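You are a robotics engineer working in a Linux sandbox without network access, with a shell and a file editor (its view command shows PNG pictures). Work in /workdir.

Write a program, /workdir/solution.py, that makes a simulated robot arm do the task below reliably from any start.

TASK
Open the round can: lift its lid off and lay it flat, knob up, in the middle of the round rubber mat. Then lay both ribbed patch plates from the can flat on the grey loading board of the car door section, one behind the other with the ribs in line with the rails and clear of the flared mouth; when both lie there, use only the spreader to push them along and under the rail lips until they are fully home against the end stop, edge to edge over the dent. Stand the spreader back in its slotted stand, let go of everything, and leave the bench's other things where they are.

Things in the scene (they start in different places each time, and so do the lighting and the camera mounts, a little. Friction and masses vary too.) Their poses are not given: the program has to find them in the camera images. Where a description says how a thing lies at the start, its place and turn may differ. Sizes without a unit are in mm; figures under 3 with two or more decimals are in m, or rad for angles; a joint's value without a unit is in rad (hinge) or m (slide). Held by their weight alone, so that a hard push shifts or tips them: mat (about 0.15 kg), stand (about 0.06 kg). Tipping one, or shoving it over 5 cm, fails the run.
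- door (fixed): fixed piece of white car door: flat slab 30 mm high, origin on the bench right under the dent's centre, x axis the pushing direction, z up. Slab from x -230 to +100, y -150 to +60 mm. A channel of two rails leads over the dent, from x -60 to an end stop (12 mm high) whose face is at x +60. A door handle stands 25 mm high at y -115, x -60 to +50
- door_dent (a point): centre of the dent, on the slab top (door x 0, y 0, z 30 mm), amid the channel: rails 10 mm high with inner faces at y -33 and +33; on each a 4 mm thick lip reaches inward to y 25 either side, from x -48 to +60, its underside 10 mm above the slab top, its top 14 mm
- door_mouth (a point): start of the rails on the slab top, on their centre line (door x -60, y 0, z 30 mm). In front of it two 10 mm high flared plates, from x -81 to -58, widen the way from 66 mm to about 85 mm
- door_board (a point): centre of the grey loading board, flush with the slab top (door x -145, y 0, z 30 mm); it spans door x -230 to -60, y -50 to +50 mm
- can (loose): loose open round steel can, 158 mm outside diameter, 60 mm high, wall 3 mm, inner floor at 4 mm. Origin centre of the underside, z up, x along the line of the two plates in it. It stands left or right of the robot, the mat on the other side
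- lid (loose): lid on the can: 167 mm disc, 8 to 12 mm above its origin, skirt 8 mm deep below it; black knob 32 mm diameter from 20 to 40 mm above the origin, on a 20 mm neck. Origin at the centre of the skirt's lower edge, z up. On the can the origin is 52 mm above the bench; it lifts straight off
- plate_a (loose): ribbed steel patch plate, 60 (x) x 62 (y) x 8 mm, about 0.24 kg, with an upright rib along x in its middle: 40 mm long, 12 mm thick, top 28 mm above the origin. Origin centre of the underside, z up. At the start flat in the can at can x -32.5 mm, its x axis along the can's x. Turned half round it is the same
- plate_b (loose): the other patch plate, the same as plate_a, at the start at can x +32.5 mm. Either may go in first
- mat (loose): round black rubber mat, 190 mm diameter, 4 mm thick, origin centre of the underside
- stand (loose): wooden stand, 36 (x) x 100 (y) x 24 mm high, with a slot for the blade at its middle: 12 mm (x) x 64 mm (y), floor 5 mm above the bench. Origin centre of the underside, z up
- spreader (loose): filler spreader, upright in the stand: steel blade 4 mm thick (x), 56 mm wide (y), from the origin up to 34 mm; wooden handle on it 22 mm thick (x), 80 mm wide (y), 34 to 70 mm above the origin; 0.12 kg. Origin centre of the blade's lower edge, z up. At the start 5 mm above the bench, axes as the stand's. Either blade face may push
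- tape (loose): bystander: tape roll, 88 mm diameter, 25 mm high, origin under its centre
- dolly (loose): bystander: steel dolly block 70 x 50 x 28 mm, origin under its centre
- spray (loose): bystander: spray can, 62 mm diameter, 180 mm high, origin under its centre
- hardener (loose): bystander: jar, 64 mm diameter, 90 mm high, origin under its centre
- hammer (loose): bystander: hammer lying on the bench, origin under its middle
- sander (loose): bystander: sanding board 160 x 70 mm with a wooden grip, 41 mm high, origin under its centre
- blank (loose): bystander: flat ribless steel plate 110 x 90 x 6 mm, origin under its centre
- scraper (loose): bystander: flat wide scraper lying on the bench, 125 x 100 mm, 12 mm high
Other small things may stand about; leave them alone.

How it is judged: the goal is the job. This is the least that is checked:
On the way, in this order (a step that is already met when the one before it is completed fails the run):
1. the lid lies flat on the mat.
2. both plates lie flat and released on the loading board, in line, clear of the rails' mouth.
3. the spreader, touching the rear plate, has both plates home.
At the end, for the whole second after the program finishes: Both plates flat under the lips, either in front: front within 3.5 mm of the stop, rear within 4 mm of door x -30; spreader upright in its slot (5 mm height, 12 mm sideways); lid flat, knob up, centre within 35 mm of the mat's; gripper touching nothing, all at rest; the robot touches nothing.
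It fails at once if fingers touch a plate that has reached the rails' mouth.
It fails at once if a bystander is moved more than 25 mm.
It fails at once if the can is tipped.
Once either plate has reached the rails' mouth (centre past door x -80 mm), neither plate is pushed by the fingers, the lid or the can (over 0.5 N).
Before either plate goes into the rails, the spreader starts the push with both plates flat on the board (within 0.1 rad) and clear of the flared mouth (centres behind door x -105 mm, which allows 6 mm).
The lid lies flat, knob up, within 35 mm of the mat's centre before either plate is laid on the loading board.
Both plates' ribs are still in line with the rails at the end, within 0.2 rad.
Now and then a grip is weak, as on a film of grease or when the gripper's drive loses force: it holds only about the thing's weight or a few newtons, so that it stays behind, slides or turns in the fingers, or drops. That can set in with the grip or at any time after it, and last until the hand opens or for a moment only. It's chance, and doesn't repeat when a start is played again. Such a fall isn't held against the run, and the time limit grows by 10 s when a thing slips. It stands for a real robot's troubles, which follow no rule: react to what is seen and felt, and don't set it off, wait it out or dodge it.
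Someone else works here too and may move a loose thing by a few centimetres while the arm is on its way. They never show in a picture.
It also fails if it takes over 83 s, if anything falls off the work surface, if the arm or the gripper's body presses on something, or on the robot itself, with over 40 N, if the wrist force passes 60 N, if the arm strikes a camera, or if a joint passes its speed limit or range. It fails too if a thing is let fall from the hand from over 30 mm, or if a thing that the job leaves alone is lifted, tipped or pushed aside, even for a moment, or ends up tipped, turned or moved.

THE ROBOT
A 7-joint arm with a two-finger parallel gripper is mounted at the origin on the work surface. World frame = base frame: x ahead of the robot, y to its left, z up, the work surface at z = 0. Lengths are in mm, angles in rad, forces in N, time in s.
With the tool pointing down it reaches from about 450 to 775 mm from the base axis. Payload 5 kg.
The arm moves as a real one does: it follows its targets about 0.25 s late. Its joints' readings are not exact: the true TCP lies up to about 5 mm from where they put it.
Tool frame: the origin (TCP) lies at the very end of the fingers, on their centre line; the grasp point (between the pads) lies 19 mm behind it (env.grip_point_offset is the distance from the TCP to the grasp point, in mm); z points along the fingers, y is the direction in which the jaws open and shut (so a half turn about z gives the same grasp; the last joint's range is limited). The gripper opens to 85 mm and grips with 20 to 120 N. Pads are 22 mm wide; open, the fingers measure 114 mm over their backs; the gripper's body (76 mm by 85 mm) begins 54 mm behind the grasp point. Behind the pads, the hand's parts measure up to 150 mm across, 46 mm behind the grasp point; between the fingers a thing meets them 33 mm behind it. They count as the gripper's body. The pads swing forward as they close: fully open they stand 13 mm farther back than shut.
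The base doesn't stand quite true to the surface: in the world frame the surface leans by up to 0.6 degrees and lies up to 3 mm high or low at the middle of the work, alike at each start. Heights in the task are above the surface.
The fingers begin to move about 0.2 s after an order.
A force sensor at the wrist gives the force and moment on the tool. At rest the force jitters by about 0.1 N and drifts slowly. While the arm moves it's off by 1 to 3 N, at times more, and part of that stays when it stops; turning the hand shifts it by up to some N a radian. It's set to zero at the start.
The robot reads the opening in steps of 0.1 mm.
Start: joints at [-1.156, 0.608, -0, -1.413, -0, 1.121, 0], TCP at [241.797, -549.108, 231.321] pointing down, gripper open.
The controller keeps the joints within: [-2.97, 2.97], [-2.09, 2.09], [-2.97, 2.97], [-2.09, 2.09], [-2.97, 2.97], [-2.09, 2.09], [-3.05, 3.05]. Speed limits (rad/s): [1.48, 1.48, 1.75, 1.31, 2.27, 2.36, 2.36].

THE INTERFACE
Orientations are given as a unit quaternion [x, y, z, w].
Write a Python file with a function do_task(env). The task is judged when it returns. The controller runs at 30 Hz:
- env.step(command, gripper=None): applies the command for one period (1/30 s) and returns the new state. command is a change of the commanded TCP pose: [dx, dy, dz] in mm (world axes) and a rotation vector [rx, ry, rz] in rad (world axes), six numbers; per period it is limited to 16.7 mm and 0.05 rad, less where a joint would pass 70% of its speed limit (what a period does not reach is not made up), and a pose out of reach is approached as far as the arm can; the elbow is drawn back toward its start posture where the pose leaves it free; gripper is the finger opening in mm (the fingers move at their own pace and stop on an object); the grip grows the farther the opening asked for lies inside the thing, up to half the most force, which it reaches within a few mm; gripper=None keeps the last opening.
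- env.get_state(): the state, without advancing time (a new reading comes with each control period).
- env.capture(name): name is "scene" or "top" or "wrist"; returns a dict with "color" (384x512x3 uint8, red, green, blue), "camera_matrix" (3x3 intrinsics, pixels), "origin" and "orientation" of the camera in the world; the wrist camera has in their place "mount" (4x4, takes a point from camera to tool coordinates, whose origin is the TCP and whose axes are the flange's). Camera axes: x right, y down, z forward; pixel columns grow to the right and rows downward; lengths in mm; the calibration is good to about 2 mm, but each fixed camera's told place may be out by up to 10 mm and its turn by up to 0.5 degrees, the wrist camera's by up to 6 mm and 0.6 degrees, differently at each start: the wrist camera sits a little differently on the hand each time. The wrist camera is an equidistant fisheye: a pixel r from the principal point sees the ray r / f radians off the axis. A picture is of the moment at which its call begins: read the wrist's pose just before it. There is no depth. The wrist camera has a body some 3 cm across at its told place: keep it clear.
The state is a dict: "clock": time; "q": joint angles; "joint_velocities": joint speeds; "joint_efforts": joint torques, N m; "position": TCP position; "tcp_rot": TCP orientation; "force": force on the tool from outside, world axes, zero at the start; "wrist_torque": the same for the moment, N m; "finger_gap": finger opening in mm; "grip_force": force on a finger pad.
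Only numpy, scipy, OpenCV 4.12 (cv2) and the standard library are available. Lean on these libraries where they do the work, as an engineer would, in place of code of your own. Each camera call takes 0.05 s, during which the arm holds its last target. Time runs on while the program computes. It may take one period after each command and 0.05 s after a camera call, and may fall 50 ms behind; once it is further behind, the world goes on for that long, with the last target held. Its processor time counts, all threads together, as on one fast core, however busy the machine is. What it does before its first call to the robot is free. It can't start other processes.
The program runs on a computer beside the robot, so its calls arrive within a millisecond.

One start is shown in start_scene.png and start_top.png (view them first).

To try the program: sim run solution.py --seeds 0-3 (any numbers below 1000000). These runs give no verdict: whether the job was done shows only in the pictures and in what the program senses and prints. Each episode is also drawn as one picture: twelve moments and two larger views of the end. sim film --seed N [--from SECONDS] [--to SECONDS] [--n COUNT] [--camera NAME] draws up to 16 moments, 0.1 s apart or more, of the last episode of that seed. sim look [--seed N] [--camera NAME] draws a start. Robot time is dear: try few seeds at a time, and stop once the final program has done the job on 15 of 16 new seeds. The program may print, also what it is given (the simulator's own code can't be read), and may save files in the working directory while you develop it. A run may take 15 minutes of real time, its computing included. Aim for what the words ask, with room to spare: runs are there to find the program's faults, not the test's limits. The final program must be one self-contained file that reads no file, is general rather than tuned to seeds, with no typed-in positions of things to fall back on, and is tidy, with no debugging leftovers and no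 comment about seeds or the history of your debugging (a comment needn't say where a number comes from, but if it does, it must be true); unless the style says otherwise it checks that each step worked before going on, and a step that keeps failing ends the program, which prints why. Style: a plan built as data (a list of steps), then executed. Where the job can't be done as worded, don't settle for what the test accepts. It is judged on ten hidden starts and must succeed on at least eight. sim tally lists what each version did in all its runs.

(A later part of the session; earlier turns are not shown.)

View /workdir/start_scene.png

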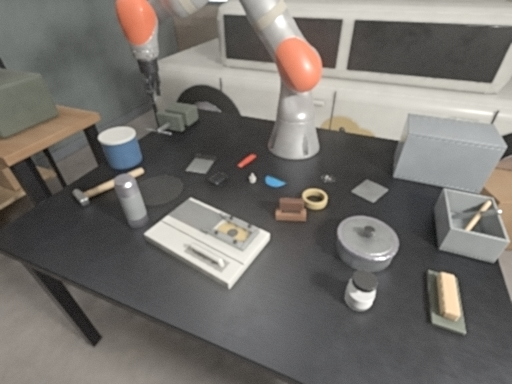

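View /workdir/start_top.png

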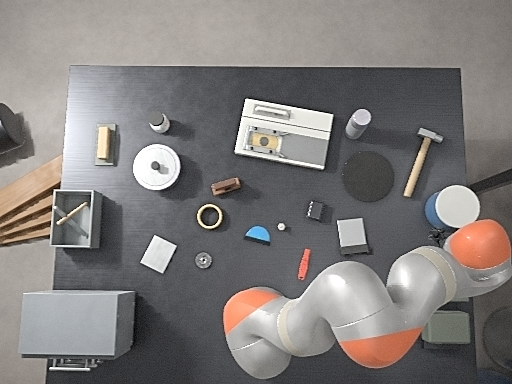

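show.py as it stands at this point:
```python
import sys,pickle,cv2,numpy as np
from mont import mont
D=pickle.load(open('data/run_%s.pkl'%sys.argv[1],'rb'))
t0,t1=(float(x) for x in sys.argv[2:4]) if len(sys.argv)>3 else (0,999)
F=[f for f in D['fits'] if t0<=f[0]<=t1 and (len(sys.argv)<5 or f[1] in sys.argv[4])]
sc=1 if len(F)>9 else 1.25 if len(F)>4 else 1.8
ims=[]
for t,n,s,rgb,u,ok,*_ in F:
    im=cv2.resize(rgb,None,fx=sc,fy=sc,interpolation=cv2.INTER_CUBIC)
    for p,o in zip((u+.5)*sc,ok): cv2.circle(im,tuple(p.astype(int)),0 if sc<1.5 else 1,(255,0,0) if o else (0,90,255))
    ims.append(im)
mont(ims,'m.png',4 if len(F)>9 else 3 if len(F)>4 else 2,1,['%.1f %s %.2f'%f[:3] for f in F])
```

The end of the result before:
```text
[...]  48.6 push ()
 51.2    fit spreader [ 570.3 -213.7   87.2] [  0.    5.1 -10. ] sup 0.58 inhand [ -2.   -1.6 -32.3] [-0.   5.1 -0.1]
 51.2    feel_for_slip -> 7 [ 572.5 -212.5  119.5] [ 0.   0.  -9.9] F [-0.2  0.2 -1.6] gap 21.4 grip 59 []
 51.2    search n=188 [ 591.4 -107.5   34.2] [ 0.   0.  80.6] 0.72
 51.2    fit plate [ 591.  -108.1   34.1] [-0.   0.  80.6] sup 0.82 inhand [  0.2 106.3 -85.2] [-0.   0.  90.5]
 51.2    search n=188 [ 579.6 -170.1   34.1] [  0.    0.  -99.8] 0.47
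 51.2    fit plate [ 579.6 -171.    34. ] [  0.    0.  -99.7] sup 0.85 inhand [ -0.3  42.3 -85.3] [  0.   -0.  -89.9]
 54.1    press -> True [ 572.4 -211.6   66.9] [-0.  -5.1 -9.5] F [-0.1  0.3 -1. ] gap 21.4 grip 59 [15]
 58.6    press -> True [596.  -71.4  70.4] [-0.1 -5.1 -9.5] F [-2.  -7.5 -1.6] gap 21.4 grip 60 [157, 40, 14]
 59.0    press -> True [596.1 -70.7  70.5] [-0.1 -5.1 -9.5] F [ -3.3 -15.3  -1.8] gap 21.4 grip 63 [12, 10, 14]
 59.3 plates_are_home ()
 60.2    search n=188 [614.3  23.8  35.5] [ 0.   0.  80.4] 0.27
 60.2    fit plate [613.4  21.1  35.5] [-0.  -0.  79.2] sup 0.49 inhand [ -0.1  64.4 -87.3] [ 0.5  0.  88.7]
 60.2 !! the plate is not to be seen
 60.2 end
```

```bash
cd /workdir; python3 show.py 17548 27 99; python3 -c "
import pickle,numpy as np
D=pickle.load(open('data/run_17548.pkl','rb'))
for c,g,s in D['log']:
    if 55<s['clock']<59.6 and (s['clock']>58.1 or round(s['clock']*30)%4==0): print(round(s['clock'],2),s['position'].round(1),s['force'].round(1),s['wrist_torque'].round(2),s['finger_gap'])
"
```

View /workdir/m.png

View /workdir/pics/film_3_2.png

```text
55.08 [ 574.6 -198.6   69.8] [-0.3 -0.4 -1.3] [-0.06  0.1  -0.  ] 21.42
55.21 [ 575.5 -193.5   69.8] [-0.5 -0.9 -1.4] [-0.18  0.12 -0.02] 21.42
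55.34 [ 576.4 -188.3   69.9] [-0.1 -1.1 -1. ] [-0.19  0.13 -0.02] 21.42
55.48 [ 577.3 -183.1   69.9] [ 0.1 -0.5 -1.2] [-0.18  0.13 -0.02] 21.42
55.61 [ 578.1 -177.8   69.9] [ 0.1 -0.6 -1.7] [-0.18  0.12 -0.02] 21.42
55.74 [ 579.  -172.6   70. ] [-0.3 -0.4 -1.4] [-0.18  0.12 -0.02] 21.42
55.88 [ 579.9 -167.3   70. ] [-0.2 -0.3 -1.1] [-0.18  0.13 -0.01] 21.42
56.01 [ 580.8 -162.1   70. ] [-0.7 -0.9 -1.3] [-0.18  0.12 -0.02] 21.42
56.14 [ 581.7 -156.8   70.1] [ 0.  -0.7 -0.8] [-0.18  0.12 -0.02] 21.42
56.27 [ 582.6 -151.6   70.1] [-0.9 -0.6 -1.6] [-0.18  0.14 -0.01] 21.42
56.41 [ 583.5 -146.3   70.1] [-0.4 -0.7 -1.3] [-0.18  0.14 -0.02] 21.42
56.54 [ 584.4 -141.1   70.1] [-0.  -0.6 -1.2] [-0.18  0.12 -0.02] 21.42
56.67 [ 585.3 -135.9   70.2] [-0.4 -0.7 -1.5] [-0.19  0.11 -0.02] 21.42
56.81 [ 586.1 -130.6   70.2] [-0.3 -0.7 -1.2] [-0.19  0.12 -0.02] 21.42
56.94 [ 587.  -125.4   70.2] [ 0.4 -0.8 -1.1] [-0.18  0.12 -0.01] 21.42
57.08 [ 587.9 -120.1   70.3] [ 0.  -0.9 -0.8] [-0.19  0.12 -0.02] 21.42
57.21 [ 588.8 -114.9   70.3] [-0.2 -0.7 -1.6] [-0.18  0.13 -0.02] 21.42
57.34 [ 589.7 -109.6   70.3] [ 0.4 -0.9 -0.9] [-0.19  0.13 -0.02] 21.42
57.48 [ 590.6 -104.4   70.4] [ 0.  -0.5 -0.8] [-0.19  0.13 -0.01] 21.42
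57.61 [591.5 -99.1  70.4] [-0.1 -0.6 -0.8] [-0.2   0.12 -0.02] 21.42
57.74 [592.3 -93.9  70.4] [-0.5 -1.1 -1.1] [-0.19  0.13 -0.01] 21.42
57.88 [593.2 -88.6  70.5] [-0.7 -0.9 -0.6] [-0.19  0.13 -0.01] 21.42
58.01 [594.1 -83.4  70.5] [-0.7 -1.  -1.2] [-0.2   0.13 -0.02] 21.42
58.11 [594.8 -79.5  70.5] [-0.2 -0.4 -1.2] [-0.2   0.12 -0.01] 21.42
58.14 [595.  -78.1  70.5] [-0.1 -0.5 -1. ] [-0.2   0.13 -0.01] 21.42
58.17 [595.2 -76.8  70.5] [-0.2 -0.9 -1.7] [-0.19  0.12 -0.01] 21.42
58.21 [595.5 -75.5  70.5] [-0.3 -0.7 -1.5] [-0.2   0.12 -0.01] 21.42
58.24 [595.7 -74.2  70.5] [-0.1 -1.2 -1.1] [-0.2   0.12 -0.02] 21.42
58.27 [595.9 -72.9  70.5] [-0.5 -1.3 -1. ] [-0.19  0.13 -0.02] 21.42
58.31 [596.1 -71.8  70.6] [ -1.7 -12.3  -0.8] [-3.21  0.49  0.27] 21.42
58.34 [596.2 -71.1  70.6] [ -2.7 -21.2  -0.6] [-5.18  0.73  0.48] 21.42
58.38 [596.4 -70.4  70.6] [ -3.5 -28.3  -0.8] [-6.95  0.95  0.65] 21.42
58.41 [596.5 -69.8  70.6] [ -4.2 -27.3   0.2] [-6.3   1.37  0.52] 21.42
58.44 [596.4 -69.2  70.5] [ -6.4 -29.4  -4.9] [-7.76  1.67  0.81] 21.42
58.48 [596.2 -69.7  70.4] [ -5.3 -23.5  -5.4] [-5.91  1.35  0.61] 21.42
58.51 [596.  -70.6  70.3] [ -3.8 -13.4  -3.4] [-3.25  0.87  0.34] 21.42
58.54 [596.  -71.2  70.4] [-2.1 -7.  -1.4] [-1.56  0.56  0.15] 21.42
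58.58 [596.  -71.4  70.4] [-2.  -7.5 -1.6] [-1.84  0.6   0.19] 21.42
58.61 [596.  -71.3  70.5] [-2.3 -8.5 -1.5] [-2.15  0.63  0.22] 21.42
58.64 [596.1 -71.2  70.5] [-2.2 -9.4 -1.6] [-2.42  0.66  0.25] 21.42
58.67 [596.1 -71.1  70.5] [ -2.5 -10.5  -1.5] [-2.67  0.7   0.28] 21.42
58.71 [596.1 -70.9  70.5] [ -2.8 -11.9  -1.4] [-3.    0.74  0.3 ] 21.42
58.74 [596.1 -70.8  70.5] [ -3.1 -13.5  -1.8] [-3.39  0.8   0.33] 21.42
58.77 [596.1 -70.7  70.5] [ -3.5 -15.1  -1.7] [-3.78  0.85  0.38] 21.42
58.81 [596.2 -70.5  70.5] [ -3.7 -16.7  -1.4] [-4.19  0.9   0.41] 21.42
58.84 [596.2 -70.4  70.5] [ -3.5 -17.2  -1.6] [-4.38  0.93  0.45] 21.42
58.88 [596.2 -70.5  70.5] [ -3.4 -16.1  -1.7] [-4.11  0.9   0.42] 21.42
58.91 [596.2 -70.6  70.5] [ -3.3 -15.4  -1.7] [-3.85  0.87  0.39] 21.42
58.94 [596.1 -70.7  70.5] [ -3.2 -15.1  -1.7] [-3.76  0.84  0.37] 21.42
58.98 [596.1 -70.7  70.5] [ -3.3 -15.3  -1.8] [-3.85  0.87  0.38] 21.42
59.01 [596.2 -70.6  70.5] [ -3.2 -15.4  -1.7] [-3.86  0.85  0.39] 21.42
59.04 [596.2 -70.6  70.5] [ -3.3 -15.7  -1.7] [-3.9   0.86  0.4 ] 21.42
59.08 [596.2 -70.6  70.5] [ -3.4 -15.7  -1.7] [-3.95  0.87  0.4 ] 21.42
59.11 [596.2 -70.6  70.5] [ -3.2 -15.7  -1.8] [-3.93  0.88  0.4 ] 21.42
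59.14 [596.2 -70.6  70.5] [ -3.1 -15.   -1.7] [-3.74  0.82  0.38] 21.42
59.17 [596.1 -70.8  70.5] [ -3.1 -13.9  -1.8] [-3.51  0.78  0.35] 21.42
59.21 [596.1 -70.9  70.5] [ -2.7 -11.8  -1.7] [-3.01  0.71  0.31] 21.42
59.24 [596.  -71.2  70.5] [-2.1 -8.8 -1.7] [-2.26  0.59  0.22] 21.42
59.27 [596.  -71.5  70.5] [-1.5 -5.4 -1.5] [-1.38  0.43  0.14] 21.301000000000002
59.31 [595.9 -71.8  70.5] [-1.  -2.  -1.1] [-0.57  0.28  0.06] 21.301000000000002
59.34 [595.9 -72.1  70.5] [-0.4  0.1 -1. ] [-0.05  0.11 -0.  ] 21.301000000000002
59.38 [595.8 -72.5  70.5] [-0.3  0.1 -1.1] [0.02 0.09 0.  ] 21.301000000000002
59.41 [595.7 -72.9  70.5] [-0.3 -0.2 -1.4] [ 0.01  0.09 -0.01] 21.301000000000002
59.44 [595.7 -73.2  70.6] [ 0.  -0.  -1.6] [0.03 0.09 0.01] 21.301000000000002
59.48 [595.6 -73.5  70.9] [ 0.1  0.3 -1.8] [ 0.02  0.08 -0.01] 21.301000000000002
59.51 [595.5 -73.6  71.6] [-0.3  0.1 -2.1] [ 0.01  0.1  -0.  ] 21.301000000000002
59.54 [595.5 -73.6  72.8] [-0.5 -0.1 -2.2] [ 0.01  0.08 -0.  ] 21.301000000000002
59.58 [595.5 -73.5  74.6] [ 0.1  0.1 -2.3] [ 0.01  0.11 -0.  ] 21.301000000000002
```

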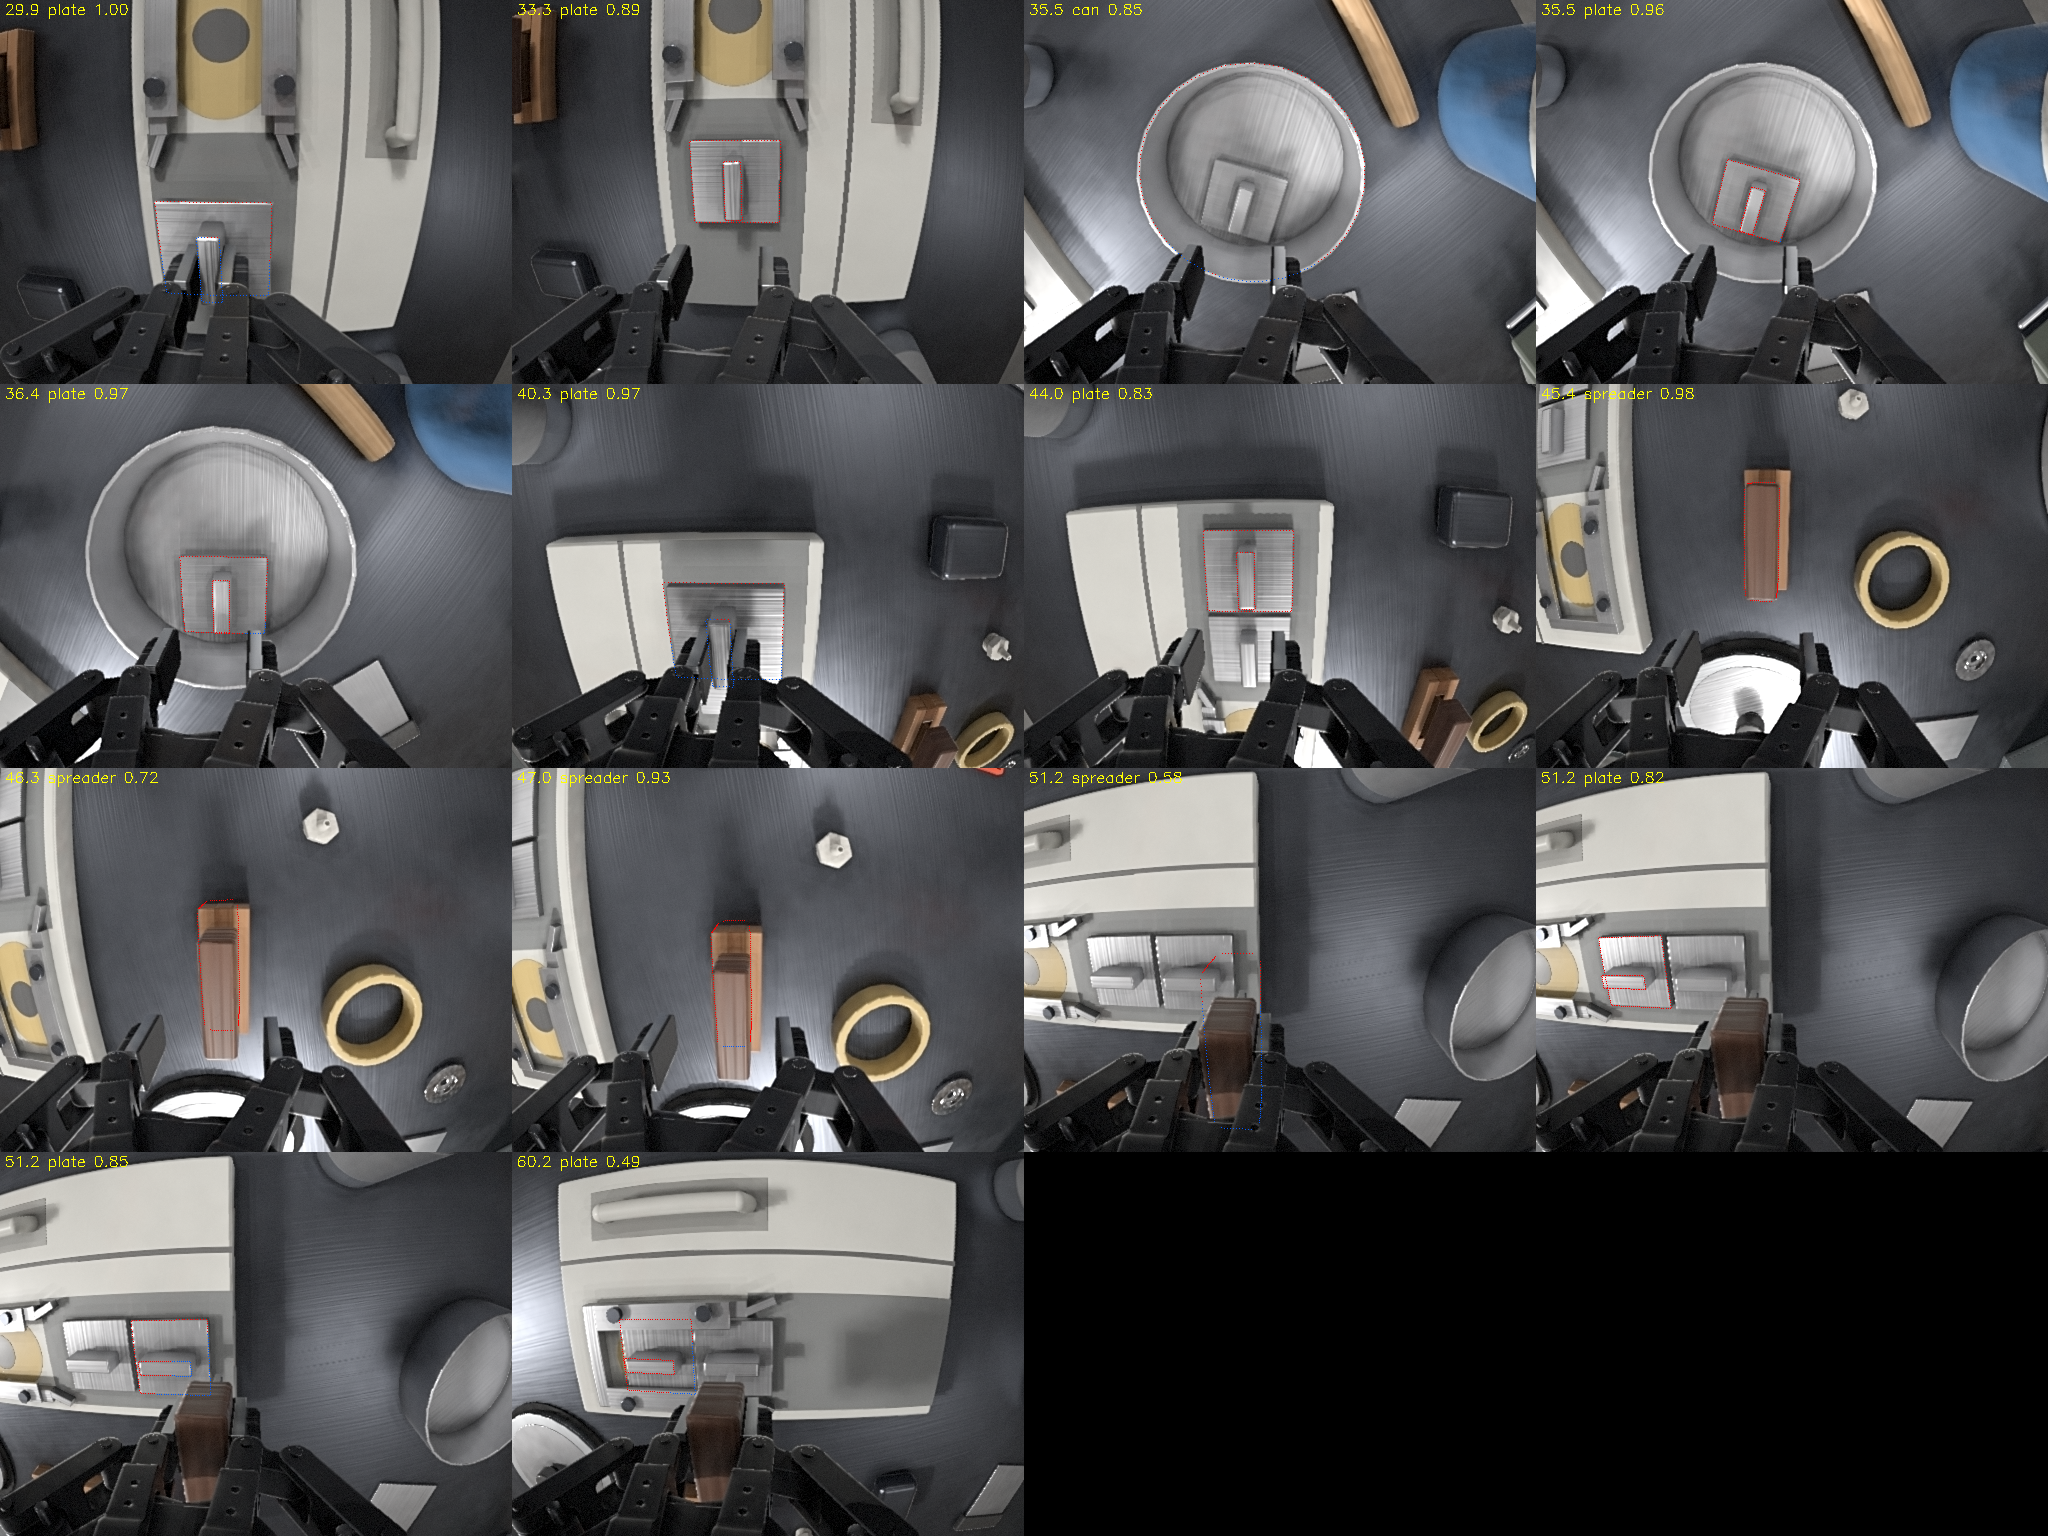

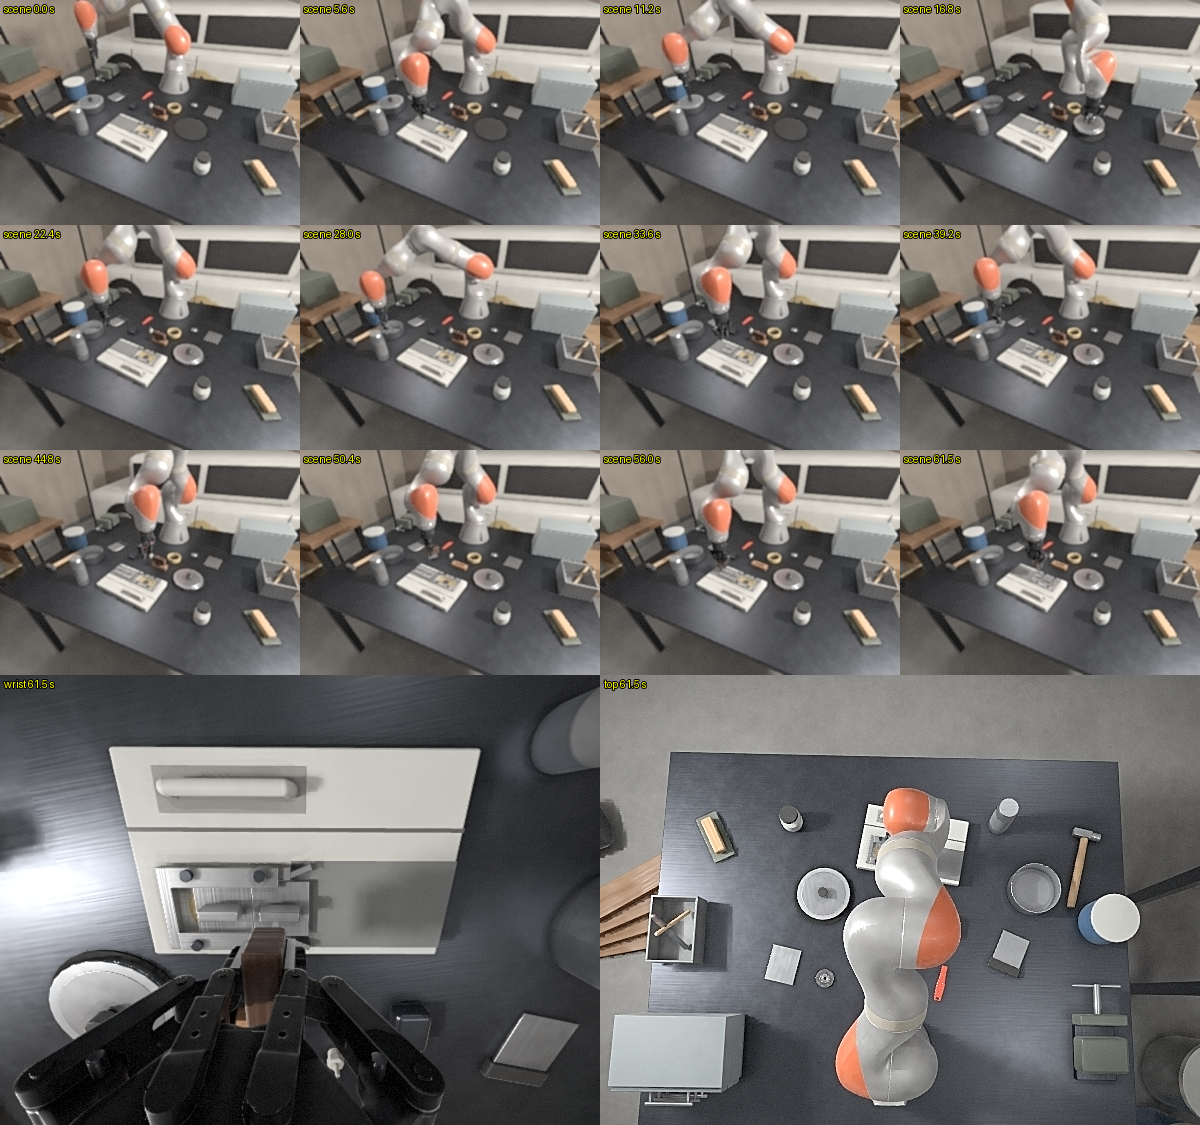

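```bash
cd /workdir; cat > t3.py <<'E'
import pickle,numpy as np
from scipy.optimize import least_squares
from scipy.signal import lfilter
np.set_printoptions(precision=3,suppress=True,linewidth=150)
D=pickle.load(open('data/run_17548.pkl','rb'))
L=D['log'];t=np.array([s['clock'] for c,g,s in L]);P=np.array([s['position'] for c,g,s in L]);C=np.cumsum([c[:3] for c,g,s in L],0)
p0=np.array([241.797,-549.108,231.321])
i=np.argmin(abs(t-15));print(P[i-1:i+2],np.linalg.norm(P[i,:2]-(471,239)))
log,_=pickle.load(open('data/probe2_1754.pkl','rb'))
for p,s in log:
    if abs(s['clock']-26.4)<.04: print(s['position'],np.linalg.norm(s['position'][:2]-(471,239)))
n=np.argmax(t>2.9)-1
def sim(x,C):
    y=C
    for a in x: y=lfilter([1-a],[1,-a],y,axis=0)
    return y
for d in (0,1,2,3):
    Cd=np.vstack([np.zeros((d,3)),C])[:n]
    r=least_squares(lambda x:(sim(x,Cd)+p0-P[:n]).ravel(),[.7,.6,.2]);print(d,r.x,np.abs(r.fun).max())
E
python3 t3.py
```

```text
[[496.832  80.585 140.119]
 [490.144  91.19  140.111]
 [483.441 101.798 140.106]] 149.04503738244208
[538.569  91.986 134.564] 161.79854528130156
[534.222 101.762 133.598] 151.10020426659537
0 [0.706 0.706 0.706] 3.8498636874006706
1 [0.674 0.674 0.674] 2.1348901463067023
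2 [0.743 0.536 0.536] 1.883869254379249
3 [ 0.757  0.594 -0.597] 1.9014873909217727
```

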